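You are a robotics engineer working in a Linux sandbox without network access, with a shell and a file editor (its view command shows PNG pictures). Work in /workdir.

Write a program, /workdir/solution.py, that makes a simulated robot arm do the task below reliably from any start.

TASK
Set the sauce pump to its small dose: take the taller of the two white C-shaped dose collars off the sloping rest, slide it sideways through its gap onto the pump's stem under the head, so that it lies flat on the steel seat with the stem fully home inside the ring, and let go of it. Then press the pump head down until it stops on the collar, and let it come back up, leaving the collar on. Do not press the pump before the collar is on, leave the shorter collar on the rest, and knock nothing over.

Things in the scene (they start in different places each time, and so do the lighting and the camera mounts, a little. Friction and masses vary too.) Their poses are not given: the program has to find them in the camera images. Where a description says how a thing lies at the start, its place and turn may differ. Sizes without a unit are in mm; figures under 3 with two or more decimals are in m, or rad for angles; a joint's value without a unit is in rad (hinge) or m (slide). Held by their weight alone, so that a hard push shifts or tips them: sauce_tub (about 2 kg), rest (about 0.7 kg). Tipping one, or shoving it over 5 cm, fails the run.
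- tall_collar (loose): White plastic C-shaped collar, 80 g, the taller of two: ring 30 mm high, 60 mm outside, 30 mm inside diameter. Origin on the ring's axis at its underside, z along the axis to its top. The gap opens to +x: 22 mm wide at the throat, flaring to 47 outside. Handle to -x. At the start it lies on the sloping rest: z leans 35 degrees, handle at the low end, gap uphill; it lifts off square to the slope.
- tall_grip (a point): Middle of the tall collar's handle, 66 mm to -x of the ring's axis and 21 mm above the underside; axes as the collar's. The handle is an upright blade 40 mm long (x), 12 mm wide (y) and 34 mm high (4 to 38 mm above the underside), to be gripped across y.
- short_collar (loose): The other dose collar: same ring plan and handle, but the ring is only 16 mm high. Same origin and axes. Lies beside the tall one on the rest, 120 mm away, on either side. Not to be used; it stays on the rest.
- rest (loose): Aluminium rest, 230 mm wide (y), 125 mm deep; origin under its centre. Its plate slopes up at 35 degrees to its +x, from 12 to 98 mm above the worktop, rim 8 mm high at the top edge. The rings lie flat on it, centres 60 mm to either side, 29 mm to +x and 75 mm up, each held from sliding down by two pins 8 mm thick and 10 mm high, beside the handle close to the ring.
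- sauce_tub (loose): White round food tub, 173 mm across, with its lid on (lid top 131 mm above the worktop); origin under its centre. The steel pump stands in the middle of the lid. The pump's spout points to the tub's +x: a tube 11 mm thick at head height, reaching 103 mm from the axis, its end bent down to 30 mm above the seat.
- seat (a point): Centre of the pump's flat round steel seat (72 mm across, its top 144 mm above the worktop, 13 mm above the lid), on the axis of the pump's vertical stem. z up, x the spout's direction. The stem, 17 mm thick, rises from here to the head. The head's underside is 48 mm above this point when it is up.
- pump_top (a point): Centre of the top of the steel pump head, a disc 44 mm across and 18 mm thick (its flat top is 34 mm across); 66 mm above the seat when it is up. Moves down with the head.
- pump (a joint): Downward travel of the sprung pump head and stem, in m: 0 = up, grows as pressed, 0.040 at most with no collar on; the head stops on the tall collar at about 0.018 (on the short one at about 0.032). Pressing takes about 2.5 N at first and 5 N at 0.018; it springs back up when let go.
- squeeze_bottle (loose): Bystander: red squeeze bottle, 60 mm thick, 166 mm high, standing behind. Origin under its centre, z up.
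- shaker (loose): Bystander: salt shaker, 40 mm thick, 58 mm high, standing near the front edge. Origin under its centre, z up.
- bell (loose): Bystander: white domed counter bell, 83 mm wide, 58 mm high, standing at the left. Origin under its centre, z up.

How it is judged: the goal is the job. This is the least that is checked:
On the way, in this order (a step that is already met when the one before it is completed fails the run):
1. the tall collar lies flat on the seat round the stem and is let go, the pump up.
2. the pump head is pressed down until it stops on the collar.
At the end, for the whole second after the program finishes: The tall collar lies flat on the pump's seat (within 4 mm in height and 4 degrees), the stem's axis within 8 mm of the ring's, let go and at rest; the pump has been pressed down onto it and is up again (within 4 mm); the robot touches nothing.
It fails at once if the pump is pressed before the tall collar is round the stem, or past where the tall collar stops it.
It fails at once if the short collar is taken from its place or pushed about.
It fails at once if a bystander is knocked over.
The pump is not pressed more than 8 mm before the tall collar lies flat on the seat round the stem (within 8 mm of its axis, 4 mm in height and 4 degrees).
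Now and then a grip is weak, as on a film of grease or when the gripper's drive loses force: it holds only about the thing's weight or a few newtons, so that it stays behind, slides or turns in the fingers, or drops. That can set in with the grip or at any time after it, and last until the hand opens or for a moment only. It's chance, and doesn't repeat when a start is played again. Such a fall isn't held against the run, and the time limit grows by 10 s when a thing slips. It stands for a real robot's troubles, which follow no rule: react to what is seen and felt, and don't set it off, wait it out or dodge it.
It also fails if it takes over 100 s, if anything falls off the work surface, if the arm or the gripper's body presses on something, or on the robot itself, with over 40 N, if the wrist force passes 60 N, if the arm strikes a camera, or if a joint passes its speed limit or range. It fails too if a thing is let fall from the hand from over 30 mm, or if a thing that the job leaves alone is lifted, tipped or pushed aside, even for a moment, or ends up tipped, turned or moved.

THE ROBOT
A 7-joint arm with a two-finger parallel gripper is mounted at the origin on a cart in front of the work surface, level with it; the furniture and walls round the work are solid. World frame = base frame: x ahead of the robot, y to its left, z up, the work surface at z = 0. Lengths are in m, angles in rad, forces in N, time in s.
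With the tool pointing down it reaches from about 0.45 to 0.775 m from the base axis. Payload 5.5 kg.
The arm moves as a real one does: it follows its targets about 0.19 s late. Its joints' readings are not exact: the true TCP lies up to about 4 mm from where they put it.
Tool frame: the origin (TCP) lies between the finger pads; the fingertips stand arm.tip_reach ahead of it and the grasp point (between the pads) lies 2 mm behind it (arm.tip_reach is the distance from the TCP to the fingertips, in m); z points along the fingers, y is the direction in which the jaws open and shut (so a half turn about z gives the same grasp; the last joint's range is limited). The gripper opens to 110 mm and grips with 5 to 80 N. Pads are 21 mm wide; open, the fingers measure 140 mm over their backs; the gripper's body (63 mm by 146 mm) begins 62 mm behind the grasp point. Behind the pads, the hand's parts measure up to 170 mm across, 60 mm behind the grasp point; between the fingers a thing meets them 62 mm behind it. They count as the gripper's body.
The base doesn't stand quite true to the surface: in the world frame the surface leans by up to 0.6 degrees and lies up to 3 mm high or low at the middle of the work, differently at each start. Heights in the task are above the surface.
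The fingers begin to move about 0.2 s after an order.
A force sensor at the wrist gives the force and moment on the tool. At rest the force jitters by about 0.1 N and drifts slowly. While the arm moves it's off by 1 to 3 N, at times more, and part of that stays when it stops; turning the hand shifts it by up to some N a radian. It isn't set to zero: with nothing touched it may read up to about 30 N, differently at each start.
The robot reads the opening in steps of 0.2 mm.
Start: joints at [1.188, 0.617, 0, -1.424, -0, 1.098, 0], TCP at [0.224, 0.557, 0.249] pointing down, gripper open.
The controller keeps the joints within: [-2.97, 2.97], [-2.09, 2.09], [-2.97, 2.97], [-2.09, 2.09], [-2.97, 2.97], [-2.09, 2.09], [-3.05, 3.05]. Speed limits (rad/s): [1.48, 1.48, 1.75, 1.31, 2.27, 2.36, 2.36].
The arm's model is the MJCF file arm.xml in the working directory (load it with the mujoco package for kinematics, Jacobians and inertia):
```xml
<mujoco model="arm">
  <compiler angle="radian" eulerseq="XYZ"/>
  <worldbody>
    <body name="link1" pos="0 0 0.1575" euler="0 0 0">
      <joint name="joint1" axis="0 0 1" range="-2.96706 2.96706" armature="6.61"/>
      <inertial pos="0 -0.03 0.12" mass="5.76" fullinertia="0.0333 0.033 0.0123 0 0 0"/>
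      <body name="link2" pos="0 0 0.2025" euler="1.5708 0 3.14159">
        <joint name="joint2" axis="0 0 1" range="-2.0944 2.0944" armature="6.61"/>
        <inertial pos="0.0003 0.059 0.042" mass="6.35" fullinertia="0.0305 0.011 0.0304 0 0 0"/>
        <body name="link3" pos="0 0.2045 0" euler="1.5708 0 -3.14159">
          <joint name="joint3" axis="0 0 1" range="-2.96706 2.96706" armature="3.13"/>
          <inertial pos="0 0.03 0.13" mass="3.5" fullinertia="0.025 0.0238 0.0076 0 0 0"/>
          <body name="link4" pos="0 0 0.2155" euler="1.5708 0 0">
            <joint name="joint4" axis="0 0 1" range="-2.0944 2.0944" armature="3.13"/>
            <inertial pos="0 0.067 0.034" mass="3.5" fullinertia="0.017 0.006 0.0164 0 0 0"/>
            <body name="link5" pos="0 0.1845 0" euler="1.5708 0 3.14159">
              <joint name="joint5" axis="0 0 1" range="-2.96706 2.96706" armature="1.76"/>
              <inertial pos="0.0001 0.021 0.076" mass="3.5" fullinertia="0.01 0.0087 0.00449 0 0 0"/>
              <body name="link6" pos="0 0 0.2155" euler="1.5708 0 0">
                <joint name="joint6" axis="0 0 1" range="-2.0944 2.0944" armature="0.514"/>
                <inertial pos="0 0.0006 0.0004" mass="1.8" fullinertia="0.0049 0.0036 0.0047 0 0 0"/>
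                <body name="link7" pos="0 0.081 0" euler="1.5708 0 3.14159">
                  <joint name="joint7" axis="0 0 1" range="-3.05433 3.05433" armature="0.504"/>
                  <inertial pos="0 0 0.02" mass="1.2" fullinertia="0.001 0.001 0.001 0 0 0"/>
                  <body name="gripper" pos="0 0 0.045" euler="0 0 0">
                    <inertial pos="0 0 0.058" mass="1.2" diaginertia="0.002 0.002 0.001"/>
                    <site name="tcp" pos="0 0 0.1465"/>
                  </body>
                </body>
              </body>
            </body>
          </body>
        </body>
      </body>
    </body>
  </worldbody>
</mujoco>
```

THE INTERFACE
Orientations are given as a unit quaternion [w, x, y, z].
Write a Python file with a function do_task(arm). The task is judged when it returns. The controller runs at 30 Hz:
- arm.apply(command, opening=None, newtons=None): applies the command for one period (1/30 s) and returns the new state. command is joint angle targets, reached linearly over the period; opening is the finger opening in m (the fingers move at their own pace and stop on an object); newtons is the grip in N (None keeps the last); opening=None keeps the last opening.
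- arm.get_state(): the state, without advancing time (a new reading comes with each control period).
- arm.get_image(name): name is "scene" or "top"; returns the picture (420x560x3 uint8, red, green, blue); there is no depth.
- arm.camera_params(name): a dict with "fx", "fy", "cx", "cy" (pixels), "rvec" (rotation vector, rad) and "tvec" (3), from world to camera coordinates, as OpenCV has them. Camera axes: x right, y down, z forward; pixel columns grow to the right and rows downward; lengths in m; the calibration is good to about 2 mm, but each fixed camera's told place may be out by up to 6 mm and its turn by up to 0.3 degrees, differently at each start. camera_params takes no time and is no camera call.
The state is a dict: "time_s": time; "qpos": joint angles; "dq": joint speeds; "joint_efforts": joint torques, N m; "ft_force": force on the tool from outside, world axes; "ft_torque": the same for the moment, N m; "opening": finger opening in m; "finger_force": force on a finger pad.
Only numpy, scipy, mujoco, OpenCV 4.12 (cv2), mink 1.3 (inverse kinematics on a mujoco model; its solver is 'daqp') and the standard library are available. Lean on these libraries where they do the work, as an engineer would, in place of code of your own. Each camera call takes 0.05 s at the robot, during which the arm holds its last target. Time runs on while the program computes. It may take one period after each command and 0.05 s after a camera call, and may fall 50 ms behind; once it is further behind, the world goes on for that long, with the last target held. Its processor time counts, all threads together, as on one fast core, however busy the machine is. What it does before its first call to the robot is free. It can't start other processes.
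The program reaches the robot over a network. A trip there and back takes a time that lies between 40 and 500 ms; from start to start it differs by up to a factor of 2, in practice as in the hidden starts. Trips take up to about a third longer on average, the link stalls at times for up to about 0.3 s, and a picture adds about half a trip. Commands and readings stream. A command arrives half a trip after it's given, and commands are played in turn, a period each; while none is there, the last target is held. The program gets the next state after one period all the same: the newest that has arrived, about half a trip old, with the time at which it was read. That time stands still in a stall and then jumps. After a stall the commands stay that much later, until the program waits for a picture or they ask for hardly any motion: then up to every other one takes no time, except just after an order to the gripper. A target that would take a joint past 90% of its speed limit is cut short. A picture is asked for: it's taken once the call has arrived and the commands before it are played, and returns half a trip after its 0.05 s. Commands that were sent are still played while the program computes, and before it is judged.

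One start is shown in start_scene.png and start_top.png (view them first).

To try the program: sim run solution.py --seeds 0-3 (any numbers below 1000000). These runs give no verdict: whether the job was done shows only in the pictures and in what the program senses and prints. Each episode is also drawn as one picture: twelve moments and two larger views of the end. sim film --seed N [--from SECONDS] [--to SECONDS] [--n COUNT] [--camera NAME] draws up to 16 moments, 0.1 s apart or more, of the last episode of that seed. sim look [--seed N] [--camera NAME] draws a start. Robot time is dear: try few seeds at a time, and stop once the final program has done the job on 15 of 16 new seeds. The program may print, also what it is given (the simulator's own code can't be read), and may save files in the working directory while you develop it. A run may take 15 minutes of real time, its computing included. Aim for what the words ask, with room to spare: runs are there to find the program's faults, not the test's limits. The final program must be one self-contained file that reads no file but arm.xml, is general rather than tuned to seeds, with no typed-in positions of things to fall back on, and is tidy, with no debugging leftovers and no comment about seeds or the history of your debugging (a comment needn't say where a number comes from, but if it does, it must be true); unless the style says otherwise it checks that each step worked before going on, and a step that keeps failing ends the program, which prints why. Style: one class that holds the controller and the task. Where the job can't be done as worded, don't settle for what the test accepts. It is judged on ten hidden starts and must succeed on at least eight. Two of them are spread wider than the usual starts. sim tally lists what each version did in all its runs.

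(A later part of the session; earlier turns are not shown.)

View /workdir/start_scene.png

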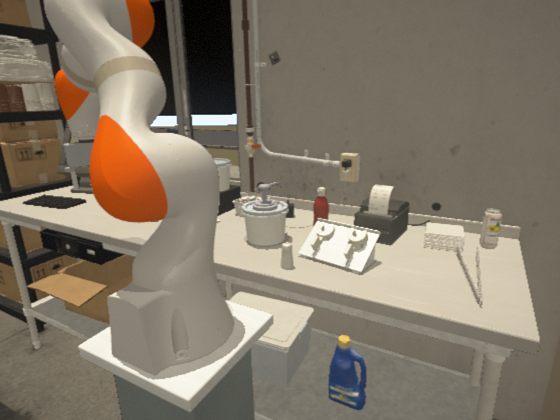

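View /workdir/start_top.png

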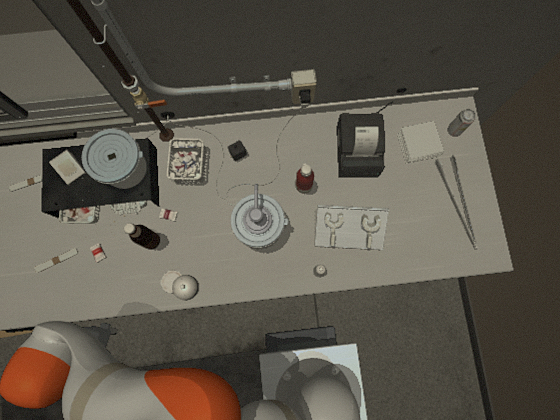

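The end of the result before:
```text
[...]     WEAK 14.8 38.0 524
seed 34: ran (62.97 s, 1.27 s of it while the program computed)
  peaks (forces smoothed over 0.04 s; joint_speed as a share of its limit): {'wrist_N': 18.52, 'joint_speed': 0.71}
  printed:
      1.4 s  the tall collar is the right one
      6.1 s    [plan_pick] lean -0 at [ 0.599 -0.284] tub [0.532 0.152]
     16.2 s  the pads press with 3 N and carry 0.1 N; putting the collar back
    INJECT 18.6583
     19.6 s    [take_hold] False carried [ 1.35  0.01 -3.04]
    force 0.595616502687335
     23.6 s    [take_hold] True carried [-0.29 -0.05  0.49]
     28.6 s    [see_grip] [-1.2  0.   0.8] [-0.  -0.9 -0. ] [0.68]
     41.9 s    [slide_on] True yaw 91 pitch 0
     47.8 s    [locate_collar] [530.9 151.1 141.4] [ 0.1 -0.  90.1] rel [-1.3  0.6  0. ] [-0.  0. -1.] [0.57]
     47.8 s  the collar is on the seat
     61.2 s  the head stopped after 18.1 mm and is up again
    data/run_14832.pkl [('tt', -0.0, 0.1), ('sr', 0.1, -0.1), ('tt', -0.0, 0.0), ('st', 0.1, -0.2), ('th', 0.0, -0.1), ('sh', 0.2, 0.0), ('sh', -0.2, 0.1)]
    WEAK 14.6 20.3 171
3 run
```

```bash
cd /workdir; cat > dev/push.py <<'E'
import mujoco,numpy as np,itertools
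from scipy.spatial.transform import Rotation as R
rims=[[(r*np.cos(a),r*np.sin(a)) for a in np.linspace(g,2*np.pi-g,15)] for r,g in((15,np.arcsin(11/15)),(30,np.arcsin(23.5/30)))]
def run(mu,mf,x0,h0,h1,reach,dz=0):
    me=''.join(f'<mesh name="m{i}" vertex="{" ".join(str(v/1000) for rim in rims for xy in rim[i:i+2] for z in(0,30) for v in(*xy,z))}"/>' for i in range(14))
    q=(R.from_euler('y',-16.4,degrees=True)*R.from_euler('x',90,degrees=True)).as_quat(scalar_first=True)
    m=mujoco.MjModel.from_xml_string(f'''<mujoco><option timestep=".001" cone="elliptic" impratio="10"/><default><geom friction="0.01" solref=".005 1"/></default><asset>{me}</asset><worldbody><geom type="plane" size="1 1 1" friction="{mu}"/>
<body pos="0 0 .0302" quat="{' '.join(map(str,q))}"><freejoint/>{''.join(f'<geom type="mesh" mesh="m{i}"/>' for i in range(14))}<geom type="box" size=".009 .006 .006" pos="-.037 0 .01"/><geom type="box" size=".02 .006 .017" pos="-.066 0 .021"/></body>
<body pos="0 0 0" gravcomp="1"><joint type="slide" axis="0 1 0" damping="300"/><joint type="slide" axis="0 0 1" damping="300"/><geom type="box" size=".014 .0105 .03" pos="{x0} 0 .03" friction="{mf}" mass="1"/></body></worldbody><actuator><position joint="" kp="1"/></actuator></mujoco>'''.replace('<joint type="slide" axis="0 1 0"','<joint name="a" type="slide" axis="0 1 0"').replace('<joint type="slide" axis="0 0 1"','<joint name="b" type="slide" axis="0 0 1"').replace('<position joint="" kp="1"/>','<position joint="a" kp="20000"/><position joint="b" kp="20000"/>'))
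    d=mujoco.MjData(m);A=np.array([-.03-.0105-.006,h0+dz]);B=np.array([-.03-.0105+reach,h1+dz]);d.qpos[7:]=A
    for t in np.linspace(-.1,1.6,2000): d.ctrl[:]=A+(B-A)*np.clip(t,0,1);mujoco.mj_step(m,d)
    return d.xmat[1][8]>.95
for P in[(0,.047,.047,.038),(-.008,.041,.058,.038),(-.008,.036,.060,.040),(-.008,.032,.060,.040),(-.012,.036,.060,.042),(-.008,.028,.062,.042),(-.008,.04,.064,.042)]:
    print(P,[''.join('.X'[int(run(mu,mf,*P,dz))] for mf in(.4,.8,1.3) for dz in(-.002,.002)) for mu in(.2,.3,.4,.6,.9)])
E
python dev/push.py; cat > dev/iv.py <<'E'
from pv import *
D,t,view=load('data/run_32120.pkl');print([(p[0],round(p[2]['time_s'])) for p in D['pics']])
E
python dev/iv.py; ls -lt data | head -4; sim film --seed 39 --from 44 --to 56 --n 4 --camera scene; sim film --seed 39 --from 38 --to 38.2 --n 1 --camera top
```

```text
(0, 0.047, 0.047, 0.038) ['......', '......', 'XX....', 'XXXXXX', 'XXXXXX']
(-0.008, 0.041, 0.058, 0.038) ['......', '....X.', 'XXXXXX', 'XXXXXX', 'XXXXXX']
(-0.008, 0.036, 0.06, 0.04) ['......', '...XXX', 'XXXXXX', 'XXXXXX', 'XXXXXX']
(-0.008, 0.032, 0.06, 0.04) ['......', '...XXX', 'XXXXXX', 'XXXXXX', 'XXXXXX']
(-0.012, 0.036, 0.06, 0.042) ['......', '...XXX', 'XXXXXX', 'XXXXXX', 'XXXXXX']
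(-0.008, 0.028, 0.062, 0.042) ['......', '....XX', 'XXXXXX', 'XXXXXX', 'XXXXXX']
(-0.008, 0.04, 0.064, 0.042) ['......', '.XXXXX', 'XXXXXX', 'XXXXXX', 'XXXXXX']
[('top', 0), ('scene', 1), ('top', 5), ('scene', 8), ('scene', 18), ('top', 34), ('scene', 34)]
total 228980
-rw-r--r-- 1 agent agent  5767568 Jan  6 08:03 run_14832.pkl
-rw-r--r-- 1 agent agent  5499393 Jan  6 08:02 run_84043.pkl
-rw-r--r-- 1 agent agent  5478225 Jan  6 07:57 run_63513.pkl
picture: /workdir/pics/part_1_39.png
picture: /workdir/pics/part_2_39.png
```

```bash
cd /workdir; sim film --seed 33 --from 41 --to 45.5 --n 9 --camera scene; python - <<'E'
import cv2,glob,numpy as np
for f in ['pics/part_1_39.png','pics/part_2_39.png']+glob.glob('pics/part_*_33.png'): print(f,cv2.imread(f).shape)
E
```

```text
picture: /workdir/pics/part_3_33.png
pics/part_1_39.png (900, 1200, 3)
pics/part_2_39.png (450, 1200, 3)
pics/part_3_33.png (900, 1200, 3)
```

```bash
cd /workdir; python - <<'E'
import cv2,numpy as np
a=cv2.imread('pics/part_1_39.png');b=cv2.imread('pics/part_3_33.png')
r1=np.hstack([cv2.resize(a[y+130:y+290,x+200:x+360],None,fx=3,fy=3,interpolation=cv2.INTER_CUBIC) for y in(0,450) for x in(0,600)])
r2=[cv2.resize(b[y+140:y+220,x+250:x+330],None,fx=6,fy=6,interpolation=cv2.INTER_CUBIC) for y in(0,300,600) for x in(0,400,800)]
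cv2.imwrite('/tmp/a.png',np.vstack([r1,np.hstack(r2[:4]),np.hstack(r2[4:8])]))
E
```

View /tmp/a.png

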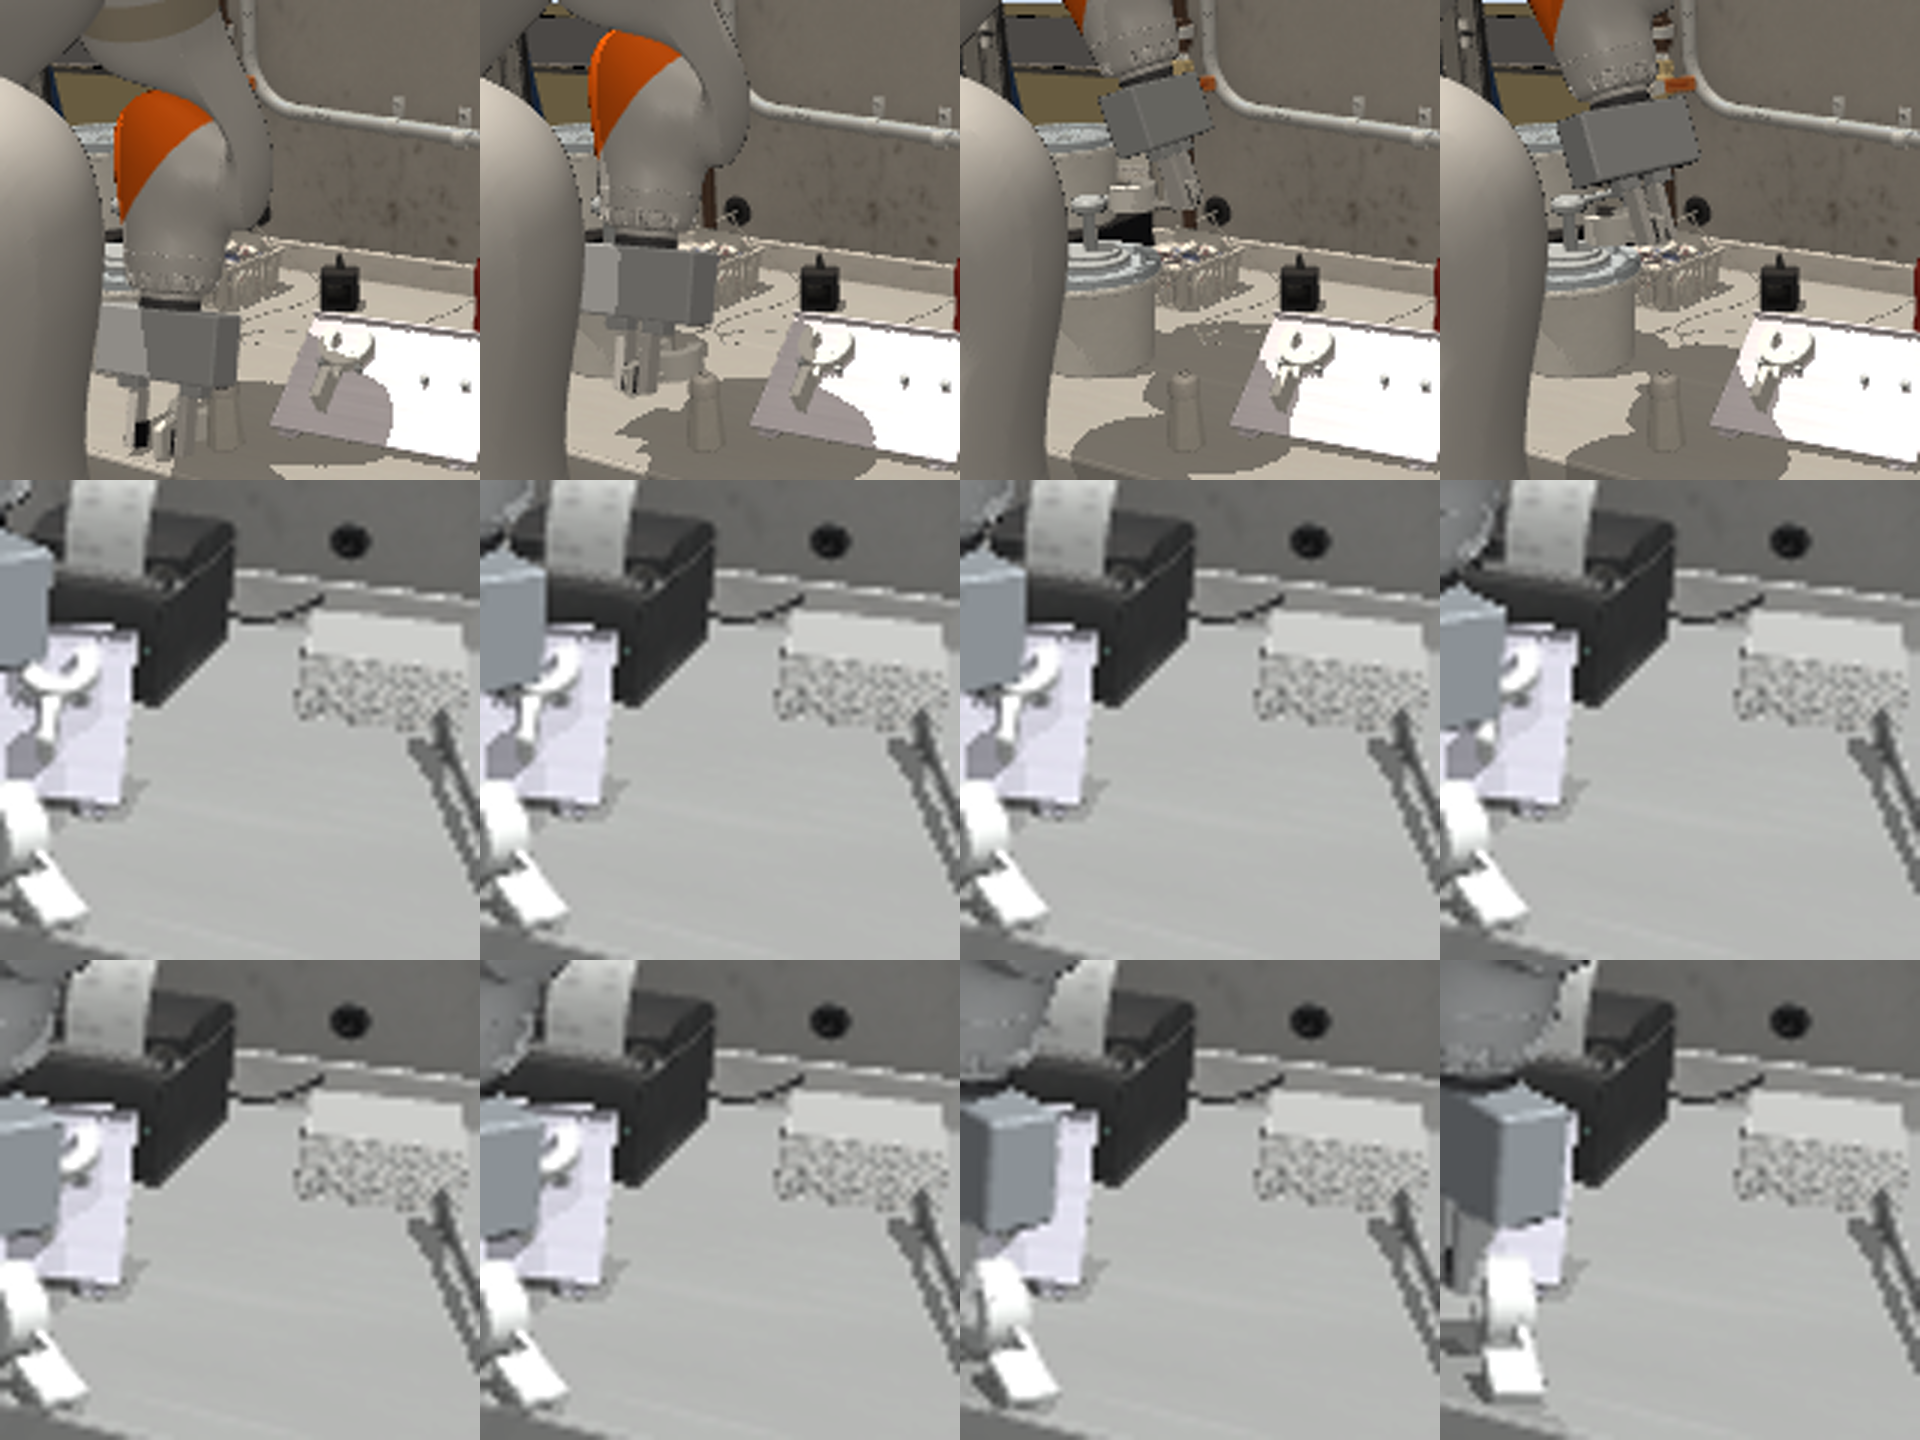

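```bash
cd /workdir; PYTHONPATH=dev python - <<'E'
from ed import Ed
s=open('solution.py').read()
a=s.index("    def push_over(");b=s.index("    def is_seated(")
old_push=s[a:b]
a=s.index("        fits = [] if expected is None");b=s.index("        if score < MATCH:\n            raise RuntimeError(\"the collar is not to be seen")
old_fit=s[a:b]
with Ed() as rep:
    rep(old_push,'''    def push_over(self, collar):
        """Tip a collar that stands on its side on to its underside, with the closed fingers."""
        self.say("the collar stands on its side; tipping it over")
        frames = self.plan_push(collar)
        self.set_fingers(0)
        self.travel(frames[0])
        zero = self.arrive()
        for T in frames[1:3]:
            if self.feel(T, 0.025, 4, zero):
                break
        self.line(frames[3], 0.1)

''')
    rep('''    # ---- Motion ----
''','''    def plan_push(self, collar):
        """Tool frames for a push high on the ring; it rises, or the collar would slide, not tip."""
        ahead = unit(-collar[:3, 2] * (1, 1, 0))
        face = self.on_table(transform(collar, (-0.008, 0, 0.03)))[:3, 3]
        outward = unit(face * (1, 1, 0))
        for tilt, twist in itertools.product(np.radians([0, 15, 30]), np.radians(np.arange(0, 360, 45))):
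            hand = (pose(rotvec=tilt * np.cross(Z, outward))
                    @ pose(rotvec=(heading(ahead) + twist) * Z) @ pose(rotvec=np.pi * Y))
            thickness = np.abs(ahead @ hand[:3, :2]) @ (0.0105, 0.014)
            frames = [shifted(hand, face + (x - thickness) * ahead + z * Z - self.arm.tip_reach * hand[:3, 2])
                      for x, z in ((-0.008, 0.09), (-0.008, 0.039), (0.042, 0.064), (0.035, 0.11))]
            if self.workable(frames, 0.004, opening=0):
                return frames
        raise RuntimeError("the collar stands on its side where the hand cannot get at it")

    # ---- Motion ----
''')
    rep(old_fit,'''        fits = [] if expected is None else [fit(expected, expected[:3, 2])]
        if not fits or fits[0].score < SURE:
            fits += [fit(T, normal) for T, normal in self.guess_collar(views[0])]
            # It may also be propped on something: free the best fits, and try each level again.
            for lying in sorted(fits, key=lambda f: -f.score)[:3]:
                T, normal = lying.frame, lying.normal
                propped, score = self.settle(views, ["tall"], self.put_collar, T, np.eye(3), np.eye(3))
                shift = (propped - T)[:3, 3]
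                level = turn_about(T[:3, 3], turn_between(T, propped) @ normal * normal) @ T
                fits.append(fit(shifted(level, shift - shift @ normal * normal), normal))
                if np.linalg.norm(turn_between(level, propped)) > 0.15 or abs(shift @ normal) > 0.007:
                    fits.append(SimpleNamespace(frame=propped, score=score - 0.12))
        best = max(fits, key=lambda f: f.score)
        collar, score = best.frame, best.score
''')
    rep('''            return self.settle(views, ["tall"], self.put_collar, T,
                               (along, np.cross(normal, along)), (normal,))
''','''            T, score = self.settle(views, ["tall"], self.put_collar, T,
                                   (along, np.cross(normal, along)), (normal,))
            return SimpleNamespace(frame=T, normal=normal, score=score)
''')
    rep('''        collar, score = best.frame, best.score
        if score < MATCH:
            raise RuntimeError("the collar is not to be seen")
        self.put_collar(collar)
        return collar
''','''        if best.score < MATCH:
            raise RuntimeError("the collar is not to be seen")
        self.put_collar(best.frame)
        return best.frame
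''')
    rep('''        collar, score = fit(expected)
''','''        self.put_collar(expected)
        edges = self.edges("scene", ["tall"])
        unmoved = self.match(view, edges, np.eye(4)) if len(edges.points) else 0.0
        collar, score = fit(expected)
''')
    rep("if score > MATCH else grip","if score > max(MATCH, unmoved + 0.1) else grip")
    rep('''    box(thing("table")''','''    lathe(thing("shaker"), "other", ((20, 0), (14, 50), (9, 58)), shade=1)
    box(thing("table")''')
    rep('''        self.find_rest(top, scene)
''','''        self.find_rest(top, scene)
        self.find_shaker(top)
''')
    rep('''    def find_tub(self, top):''','''    def find_shaker(self, top):
        """The shaker is the best round edge of its size on the worktop in front of the bottle."""
        turn = np.linspace(0, 2 * np.pi, 60, endpoint=False)
        rim = np.c_[0.016 * np.cos(turn), 0.016 * np.sin(turn), np.full(60, 0.045)]

    def find_tub(self, top):''') if 0 else None
E
grep -n '"other"' solution.py
```

```text
42:OBSTACLES = ["other", "rest", "tub", "short"]
136:        rod(spec.body(link), "other", radius, (0, 0, 0), end, kind.mjGEOM_CAPSULE)
137:    rod(spec.body("link7"), "other", 48, (0, 0, -20), (0, 0, 45))
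173:    rod(thing("bottle"), "other", 35, (0, 0, 0), (0, 0, 166))
174:    lathe(thing("shaker"), "other", ((20, 0), (14, 50), (9, 58)), shade=1)
175:    box(thing("table"), "other", (200, -1000, -40), (1000, 1000, 0))
754:                depth = self.cast("scene", self.rays("scene", self.project("scene", front)), ["other"])[1]
```

```bash
cd /workdir; PYTHONPATH=dev python - <<'E'
from ed import Ed
with Ed() as rep:
    rep('''GROUP = dict(other=0, hand=1, rest=2, tub=3, tall=4, short=5)
OBSTACLES = ["other", "rest", "tub", "short"]
''','''OBSTACLES = ["table", "rest", "tub", "short", "bottle", "shaker"]
GROUPS = ["arm", "hand", "tall", *OBSTACLES]
''')
    rep("group=GROUP[group]","group=GROUPS.index(group)")
    rep('spec.body(link), "other"','spec.body(link), "arm"');rep('spec.body("link7"), "other"','spec.body("link7"), "arm"')
    rep('"bottle"), "other"','"bottle"), "bottle"');rep('"shaker"), "other"','"shaker"), "shaker"');rep('"table"), "other"','"table"), "table"')
    rep('front)), ["other"])[1]','front)), ["arm"])[1]')
    rep('''        mask = np.array([name in groups for name in GROUP], np.uint8)
''','''        self.model.geom_group[:] = np.isin(self.group, list(groups))
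        mask = np.array([0, 1, 0, 0, 0, 0], np.uint8)
''')
    rep("return np.flatnonzero(np.isin(self.model.geom_group, [GROUP[name] for name in groups]))","return np.flatnonzero(np.isin(self.group, groups))")
    rep("set(GROUP) - set(groups)","set(GROUPS) - set(groups)");rep("pixels), GROUP)[0]","pixels), GROUPS)[0]")
    rep('''        self.robot = np.flatnonzero(self.model.body_mocapid[self.model.geom_bodyid] < 0)
''','''        self.group = np.array(GROUPS)[self.model.geom_group]
''')
    rep('''    def gap(self, mine, groups):
        """The least distance, up to 3 cm, from some geoms to the things in the given groups."""
        theirs, far = np.setdiff1d(self.geoms(groups), self.robot), 0.03
''','''    def gap(self, groups, others):
        """The least distance, up to 3 cm, between two sets of the model's groups."""
        mine, theirs, far = self.geoms(groups), self.geoms(others), 0.03
''')
    rep("self.gap(self.robot, OBSTACLES)",'self.gap(["arm", "hand"], OBSTACLES)')
    rep("self.gap(self.robot, [*OBS",'self.gap(["arm", "hand"], [*OBS')
    rep('np.r_[self.robot, self.geoms(["tall"])]','["arm", "hand", "tall"]')
    rep('self.gap(self.geoms(["tall"]), ["rest", "tub", "short"])','self.gap(["tall"], ["rest", "tub", "bottle", "shaker"])')
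    rep('''        return spec.worldbody.add_body(name=name, mocap=True)''','''        return spec.worldbody.add_body(name=name, mocap=True, pos=-Z)''')
    rep('''    def find_tub(self, top):''','''    def find_shaker(self, top, scene):
        """The shaker is the best match to its shape that the scene picture bears out."""
        def put(T):
            self.put("shaker", T)

        taken = self.shows(top, ["arm", "hand", "rest", "tall", "short", "tub", "bottle"])
        mask = self.within_reach(top, 0.03) & (cv2.dilate(taken.astype(np.uint8), np.ones((9, 9))) == 0)
        fits = []
        for _ in range(4):
            score, T = self.search(top, ["shaker"], put, [pose(MIDDLE)], mask)[0]
            put(T)
            edges = self.edges("scene", ["shaker"])
            if len(edges.points) > 40:
                score += self.slide(scene, edges, 2)[1]
            fits.append((score, T))
            found = self.project("top", transform(T, 0.03 * Z))
            mask &= self.mask(top, lambda pixels: np.linalg.norm(pixels - found, axis=2) > 20)
        put(max(fits, key=lambda fit: fit[0])[1])

    def find_tub(self, top):''')
    rep('''        self.find_shaker(top)
''','')
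    rep('''        self.sight(scene, ["tub"], lambda: self.standing("tub"), 3, 0.4)
        self.calibrate()
''','''        self.find_shaker(top, scene)
        self.sight(scene, ["tub"], lambda: self.standing("tub"), 3, 0.4)
        self.calibrate()
''')
E
cat > dev/t9.py <<'E'
from pv import *
ims=[]
for f in sorted(glob.glob('data/cap_*')):
    t=S.PumpTask(Fake(pickle.load(open(f,'rb'))));t0=time.process_time();t.survey();print(t.side,round(time.process_time()-t0,1),len(t.sightings),end=' | ')
    im=t.first['top'].image[...,::-1].copy()
    for n,h in(('shaker',.04),('bottle',.09)): cv2.circle(im,tuple(t.project('top',t.data.body(n).xpos+h*S.Z).astype(int).tolist()),11,(0,255,0),1)
    ims.append(im[110:330,130:470])
cv2.imwrite('/tmp/a.png',np.vstack([np.hstack(ims[i:i+5]) for i in range(0,20,5)]))
E
OMP_NUM_THREADS=1 python dev/t9.py; sed -i "s/t.gap(t.geoms(\['tall'\]),\['rest','tub'\])/t.gap(['tall'],['rest','tub','shaker','bottle'])/" dev/t8.py; OMP_NUM_THREADS=1 python dev/t8.py
```

View /tmp/a.png

```text
-1 3.3 4 | 1 2.9 4 | -1 3.1 4 | -1 3.3 4 | -1 2.8 4 | -1 3.4 4 | -1 3.0 4 | 1 3.1 4 | -1 3.0 4 | -1 3.1 4 | 1 3.4 4 | 1 2.7 4 | -1 3.0 4 | 1 3.2 4 | 1 3.2 4 | 1 3.4 4 | 1 3.1 4 | 1 3.0 4 | 1 3.3 4 | 1 3.1 4 | ('horn', 'direct') 34
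('horn', 'lay') 4
('horn', 'no grip reaches the collar') 20
('horn', 'there is no clear way to the next pose') 2
('inv', 'lay') 14
('inv', 'no grip reaches the collar') 30
('inv', 'there is no clear way to the next pose') 4
('inv', 'there is no room to lay the collar down') 12
('up', 'direct') 27
('up', 'no grip reaches the collar') 31
('up', 'there is no clear way to the next pose') 2
[0.24345981 1.561697   4.07303209]
```

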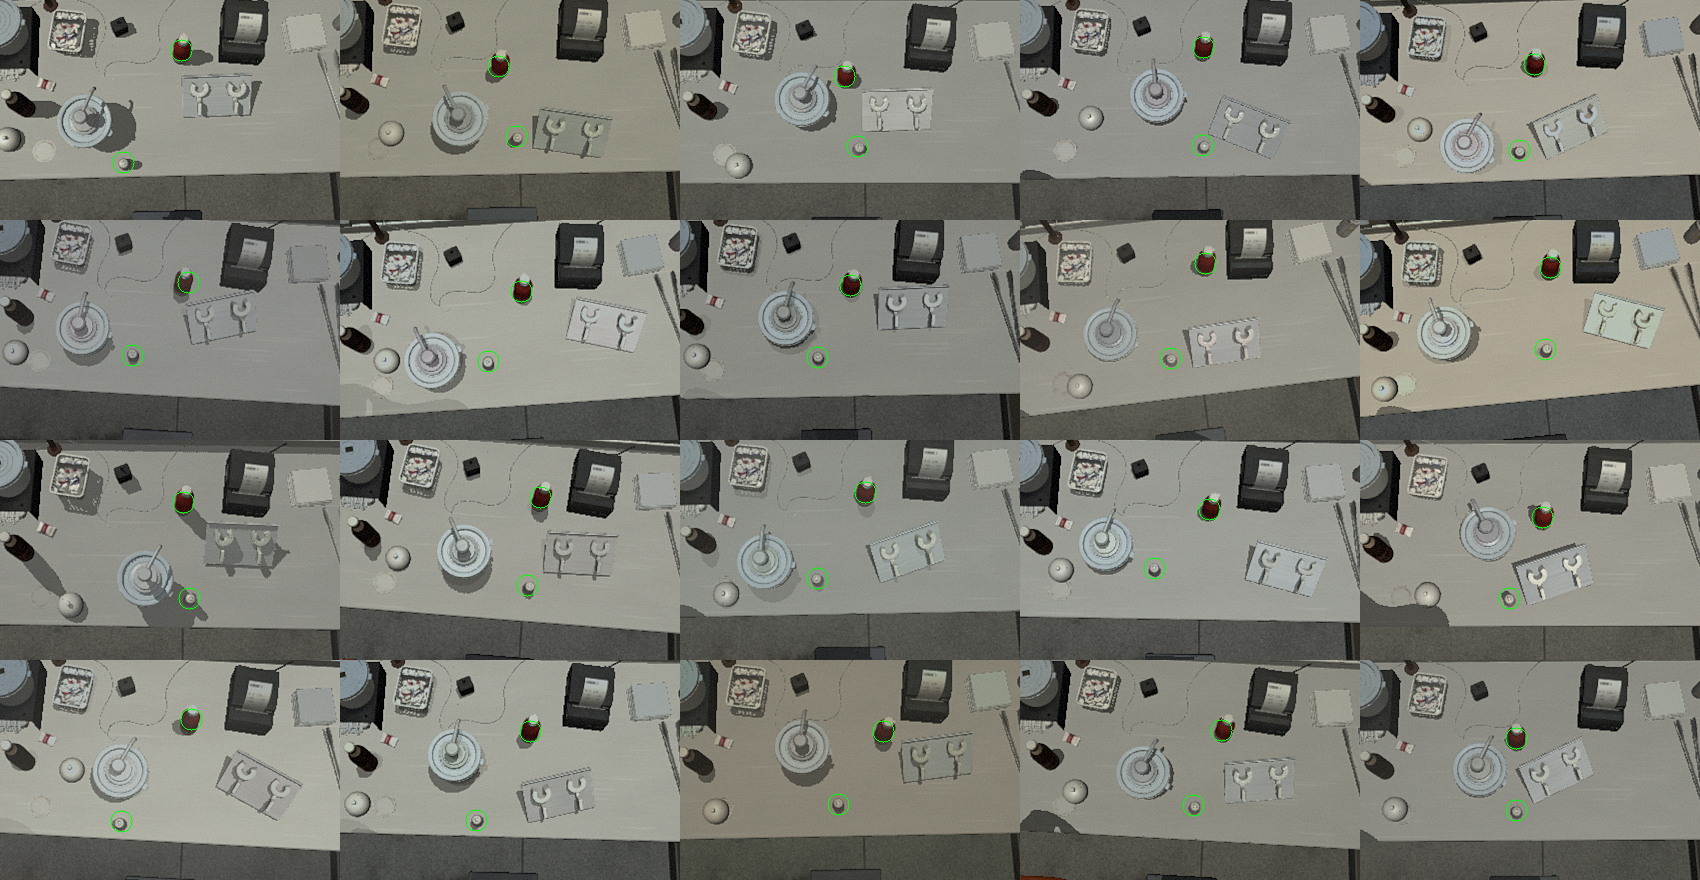

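```bash
cd /workdir; python - <<'E'
s=open('dev/inject2.py').read()
s=s.replace("    return _ap(","    if s.weak and s.n>AT+35 and all(l[3]['finger_force']==0 for l in s.log[-3:]): s.weak=False;opening,newtons=0,25;print('gone',s.log[-1][3]['time_s'])\n    return _ap(")
open('dev/inject2.py','w').write(s)
s=open('dev/wrap.py').read()
s=s.replace("st));return st","st))\n        if st['time_s']>99: raise RuntimeError('dev timeout')\n        return st")
open('dev/wrap.py','w').write(s)
E
(cat solution.py dev/wrap.py dev/inject2.py; echo "AT,WIDTH=85,.011992") > dev/try.py; sim run dev/try.py --seeds 33 | grep -v 'drawn\|feel'| cut -c1-210
(cat solution.py dev/wrap.py dev/inject2.py; echo "AT,WIDTH=125,.011992") > dev/try2.py; sim run dev/try2.py --seeds 39,4,21 | grep -v 'drawn\|feel'| cut -c1-210
```

```text
seed 33: ran (23.45 s, 2.23 s of it while the program computed)
  peaks (forces smoothed over 0.04 s; joint_speed as a share of its limit): {'wrist_N': 4.37, 'joint_speed': 0.71}
  printed:
      0.9 s  the tall collar is the left one
      5.3 s    [plan_pick] lean 15 at [ 0.545 -0.156] tub [0.539 0.283]
     14.5 s    [take_hold] True carried [-0.14  0.4   1.01]
    INJECT 15.4167
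    gone 16.65
    force 0.0
     17.6 s  the collar has dropped
     20.8 s    [locate_collar] [ 355.  -246.4   32.9] [-175.   -40.8   -3.1] rel None [0.87, 0.81, 0.6, 0.56, 0.11, 0.13, 0.09, 1.04, 0.87, 1.09, 0.81, 0.72, 0.61]
    Giving up: no grip reaches the collar.
    data/run_16083.pkl [('tt', -0.0, 0.0), ('sr', 0.0, -0.0), ('tt', 0.1, -0.0), ('st', -0.3, 0.1), ('th', -0.0, 0.0), ('sh', 0.1, -0.0)]
    WEAK 15.9 18.2 44
1 run
seed 39: ran (83.7 s, 7.48 s of it while the program computed)
  peaks (forces smoothed over 0.04 s; joint_speed as a share of its limit): {'wrist_N': 3.31, 'joint_speed': 0.71}
  printed:
      1.3 s  the tall collar is the right one
      5.5 s    [plan_pick] lean 20 at [ 0.547 -0.139] tub [0.559 0.295]
     14.8 s    [take_hold] True carried [-0.4   0.38  1.02]
    INJECT 16.9167
    gone 18.2333
    force 0.0
     19.1 s  the collar has dropped
     22.4 s    [locate_collar] [405.7 274.5  31.6] [-89.5 -10.5 -14.6] rel None [0.36, 0.51, 0.6, 0.42, 0.48, 0.3, 0.34, 0.53, 0.53, 0.61, 0.61, 0.54, 0.49]
     22.4 s  the collar stands on its side; tipping it over
     34.5 s    [locate_collar] [405.5 274.3  31.6] [-89.6 -10.3 -14.8] rel None [0.35, 0.57, 0.56, 0.43, 0.48, 0.3, 0.35, 0.53, 0.57, 0.6, 0.1, 0.6, 0.47]
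     34.5 s  the collar stands on its side; tipping it over
     46.4 s    [locate_collar] [405.5 274.1  31.6] [-89.5 -10.4 -14.7] rel None [0.35, 0.59, 0.52, 0.41, 0.5, 0.31, 0.35, 0.67, 0.55, 0.63, 0.61, 0.48, 0.35]
     46.4 s  the collar stands on its side; tipping it over
     58.4 s    [locate_collar] [405.3 273.7  31.6] [-89.6 -10.2 -15. ] rel None [0.36, 0.55, 0.58, 0.43, 0.49, 0.43, 0.35, 0.62, 0.61, 0.56, 0.48, 0.44, 0.49]
     58.4 s  the collar stands on its side; tipping it over
     70.0 s    [locate_collar] [350.8 310.2  14.8] [   8.6 -122.6  107.3] rel None [0.35, 0.6, 0.43, 0.42, 0.49, 0.31, 0.34, 0.63, 0.6, 0.0, 0.36, 0.73, 0.42]
     70.0 s  the collar stands on its side; tipping it over
     81.0 s    [locate_collar] [405.5 274.   31.6] [-89.6 -10.3 -14.9] rel None [0.36, 0.59, 0.55, 0.41, 0.49, 0.29, 0.36, 0.0, 0.25, 0.56, 0.44, 0.65, 0.49]
    Giving up: the collar is still not on the seat after six tries.
    data/run_32120.pkl [('tt', 0.0, 0.0), ('sr', -0.0, -0.1), ('tt', 0.0, -0.0), ('st', -0.1, 0.3), ('th', -0.0, 0.0), ('sh', 0.0, -0.0)]
    WEAK 17.5 79.0 33
seed 4: ran (88.13 s, 6.91 s of it while the program computed)
  peaks (forces smoothed over 0.04 s; joint_speed as a share of its limit): {'wrist_N': 6.16, 'joint_speed': 0.72}
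  printed:
      1.2 s  the tall collar is the right one
      5.7 s    [plan_pick] lean -0 at [ 0.57  -0.392] tub [0.477 0.237]
     16.7 s    [take_hold] True carried [0.28 0.11 0.67]
    INJECT 18.9833
    gone 20.2917
    force 0.0
     21.7 s  the collar has dropped
     25.3 s    [locate_collar] [587.5  37.6  31.1] [ -28.3 -121.3 -124.3] rel None [0.68, 0.23, 0.49, 0.33, 0.18, 0.28, 0.22, 0.79, 0.69, 0.66, 0.47, 0.41, 0.32]
     25.3 s  the collar stands on its side; tipping it over
     40.4 s    [locate_collar] [585.3  24.2  31.1] [ -27.5 -121.1 -123.9] rel None [0.68, 0.34, 0.53, 0.09, 0.21, 0.68, 0.22, 0.78, 0.67, 0.8, 0.68, 0.69, 0.55]
     40.4 s  the collar stands on its side; tipping it over
     56.0 s    [locate_collar] [579.5   8.   31.1] [ -30.6 -121.7 -125.3] rel None [0.34, 0.65, 0.66, 0.23, 0.51, 0.16, 0.19, 0.75, 0.66, 0.72, 0.66, 0.65, 0.51]
     56.0 s  the collar stands on its side; tipping it over
     70.4 s    [locate_collar] [585.  -30.5  31.2] [  -1.9 -114.3 -110.2] rel None [0.73, 0.41, 0.21, 0.5, 0.29, 0.56, 0.18, 0.79, 0.73, 0.61, 0.55, 0.57, 0.52]
     70.4 s  the collar stands on its side; tipping it over
     85.2 s    [locate_collar] [608.7 -59.5  31.2] [  25.2 -101.8  -90.8] rel None [0.48, 0.75, 0.25, 0.22, 0.25, 0.54, 0.34, 0.8, 0.75, 0.56, 0.53, 0.59, 0.47]
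     85.2 s  the collar stands on its side; tipping it over
    Giving up: the collar stands on its side where the hand cannot get at it.
    data/run_84043.pkl [('tt', 0.1, -0.1), ('sr', -0.1, 0.1), ('tt', -0.0, 0.0), ('st', 0.2, 0.1), ('th', -0.0, -0.0), ('sh', 0.1, -0.1)]
    WEAK 14.9 81.6 50
seed 21: ran (92.1 s, 6.2 s of it while the program computed)
  peaks (forces smoothed over 0.04 s; joint_speed as a share of its limit): {'wrist_N': 5.22, 'joint_speed': 0.71}
  printed:
      1.4 s  the tall collar is the right one
      5.8 s    [plan_pick] lean -0 at [ 0.637 -0.19 ] tub [0.469 0.367]
     16.6 s    [take_hold] True carried [-0.1   0.11  0.73]
    INJECT 18.7167
    gone 20.0
    force 0.0
     21.6 s  the collar has dropped
     25.6 s    [locate_collar] [605.1  80.5  31.6] [ -17.7 -119.1 -119.2] rel None [0.62, 0.25, 0.39, 0.42, 0.19, 0.46, 0.27, 0.78, 0.64, 0.56, 0.43, 0.43, 0.41]
     25.6 s  the collar stands on its side; tipping it over
     41.5 s    [locate_collar] [607.5  45.3  31.6] [ -10.3 -117.1 -115.2] rel None [0.25, 0.22, 0.7, 0.48, 0.7, 0.25, 0.29, 0.74, 0.69, 0.72, 0.68, 0.51, 0.49]
     41.5 s  the collar stands on its side; tipping it over
     57.6 s    [locate_collar] [607.1  28.9  31.7] [ -11.1 -117.3 -115.7] rel None [0.27, 0.2, 0.67, 0.67, 0.26, 0.46, 0.3, 0.76, 0.67, 0.76, 0.67, 0.51, 0.46]
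     57.6 s  the collar stands on its side; tipping it over
     73.8 s    [locate_collar] [607.6   8.6  31.7] [ -10.7 -117.2 -115.4] rel None [0.69, 0.69, 0.3, 0.16, 0.21, 0.18, 0.3, 0.72, 0.67, 0.72, 0.69, 0.35, 0.31]
     73.8 s  the collar stands on its side; tipping it over
     89.5 s    [locate_collar] [607.   -8.   31.7] [ -14.6 -118.3 -117.6] rel None [0.81, 0.24, 0.5, 0.23, 0.41, 0.32, 0.24, 0.84, 0.79, 0.6, 0.49, 0.41, 0.41]
     89.5 s  the collar stands on its side; tipping it over
    Giving up: the collar stands on its side where the hand cannot get at it.
    data/run_42283.pkl [('tt', 0.1, -0.1), ('sr', -0.1, 0.1), ('tt', -0.0, 0.0), ('th', -0.0, 0.1), ('sh', 0.1, -0.0)]
    WEAK 19.4 75.7 45
3 run
```

```bash
cd /workdir; sed -i 's/t.put(.table.,t.on_table((0,0)))/t.put("table",t.on_table((0,0)));t.put("short",t.slot(t.standing("rest"),-t.side))/' dev/pv.py; python dev/lv.py 32120:-2 84043:-2 42283:-2 16083:-2 >/dev/null; sim film --seed 21 --from 31.5 --to 36 --n 4 --camera scene;  python dev/logv.py data/run_42283.pkl 31 37 6 | cut -c1-130
```

View /tmp/a.png

```text
picture: /workdir/pics/part_4_21.png
31.0 [614.1 128.8  78. ] [614.03 128.77 102.97] [-4.1  2.2 -0.3] [-0.04 -0.1  -0.16] 0.5 0.0
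31.2 [614.1 128.8  78. ] [614.03 128.77 102.97] [-4.   2.2 -0.3] [-0.05 -0.1  -0.17] 0.5 0.0
31.4 [614.1 128.8  77.4] [614.11 128.79 101.55] [-4.2  2.1  0.4] [-0.04 -0.11 -0.17] 0.5 0.0
31.5 [614.  128.8  72.3] [614.12 128.78  97.33] [-4.2  2.4  0.1] [-0.04 -0.1  -0.17] 0.5 0.0
31.68 [614.1 128.8  63.8] [614.09 128.78  86.78] [-3.9  2.1 -0.3] [-0.05 -0.11 -0.18] 0.5 0.0
32.0 [614.1 128.8  53.4] [614.04 128.78  78.25] [-4.4  2.2 -0.2] [-0.05 -0.11 -0.18] 0.5 0.0
32.2 [614.1 128.8  52. ] [614.06 128.78  75.18] [-4.1  2.1 -0.2] [-0.05 -0.1  -0.16] 0.5 0.0
32.42 [614.1 128.8  52. ] [614.11 128.79  71.62] [-3.9  2.1  0.2] [-0.07 -0.1  -0.18] 0.5 0.0
32.53 [614.1 128.8  52. ] [614.13 128.79  66.92] [-4.3  2.1 -0.4] [-0.04 -0.11 -0.17] 0.5 0.0
32.73 [614.1 128.8  52. ] [614.03 128.77  56.66] [-4.1  2.  -0.6] [-0.04 -0.1  -0.17] 0.5 0.0
32.98 [614.1 128.8  52. ] [614.04 128.78  52.41] [-4.   2.1 -0. ] [-0.06 -0.1  -0.17] 0.5 0.0
33.21 [614.  121.3  55.7] [614.06 128.77  52.  ] [-4.1  2.2 -0.4] [-0.04 -0.1  -0.17] 0.5 0.0
33.36 [613.8 110.1  61.3] [614.06 128.78  51.97] [-4.1  2.3 -0.3] [-0.04 -0.09 -0.17] 0.5 0.0
33.58 [613.7 106.4  63.1] [614.06 128.78  51.96] [-4.   2.3 -0.2] [-0.04 -0.11 -0.17] 0.5 0.0
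33.81 [613.7 106.4  63.1] [614.06 128.77  51.97] [-4.1  2.7 -0.5] [-0.02 -0.11 -0.18] 0.5 0.0
33.99 [613.6 102.5  65.1] [613.97 124.12  54.3 ] [-4.5  2.7 -0.9] [-0.03 -0.12 -0.19] 0.5 0.0
34.19 [613.5  93.3  69.7] [613.85 113.84  59.43] [-3.8  2.8 -0.5] [-0.02 -0.11 -0.17] 0.5 0.1
34.36 [613.4  86.1  73.3] [613.8  107.84  62.42] [-3.9  1.7 -0.5] [-0.05 -0.1  -0.17] 0.5 0.0
34.49 [613.3  84.4  74.2] [613.73 106.73  62.98] [-3.8  2.4 -0.6] [-0.02 -0.11 -0.17] 0.5 0.0
34.62 [613.3  83.8  74.4] [613.67 105.75  63.49] [-4.   2.8 -1. ] [-0.   -0.11 -0.18] 0.5 0.1
34.98 [613.2  78.7  77. ] [613.5   92.61  70.03] [-4.3  2.1  0.2] [-0.04 -0.11 -0.16] 0.5 0.0
35.16 [613.2  78.7  77. ] [613.41  86.79  72.94] [-4.1  1.7 -0.3] [-0.04 -0.12 -0.17] 0.5 0.0
35.4 [613.2  78.7  77. ] [613.36  84.55  74.06] [-3.8  2.3 -0.4] [-0.04 -0.11 -0.17] 0.5 0.0
35.58 [613.2  78.7  77. ] [613.31  83.38  74.65] [-4.   2.9 -0.4] [-0.01 -0.11 -0.17] 0.5 0.0
35.81 [613.2  78.7  77. ] [613.25  79.4   76.62] [-3.9  2.2 -0.4] [-0.06 -0.11 -0.18] 0.5 0.0
35.99 [613.2  78.8  77.3] [613.23  78.84  76.91] [-4.   2.1 -0.5] [-0.05 -0.11 -0.18] 0.5 0.0
36.14 [613.3  80.7  90.1] [613.22  78.76  76.95] [-3.9  2.4 -0.3] [-0.05 -0.11 -0.17] 0.5 0.0
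36.34 [613.3  84.3 113.3] [613.22  78.75  76.96] [-4.2  2.5 -0.5] [-0.04 -0.12 -0.17] 0.5 0.0
36.56 [613.3  85.7 122.9] [613.22  78.75  76.96] [-4.1  2.6 -0.3] [-0.05 -0.11 -0.18] 0.5 0.0
36.74 [613.4  85.8 132. ] [613.2   78.85  77.36] [-4.1  2.4 -0.8] [-0.04 -0.11 -0.18] 0.5 0.0
36.9 [613.4  85.8 174.8] [613.15  79.59  82.62] [-3.6  1.8 -1.8] [-0.04 -0.1  -0.16] 0.5 0.0
```

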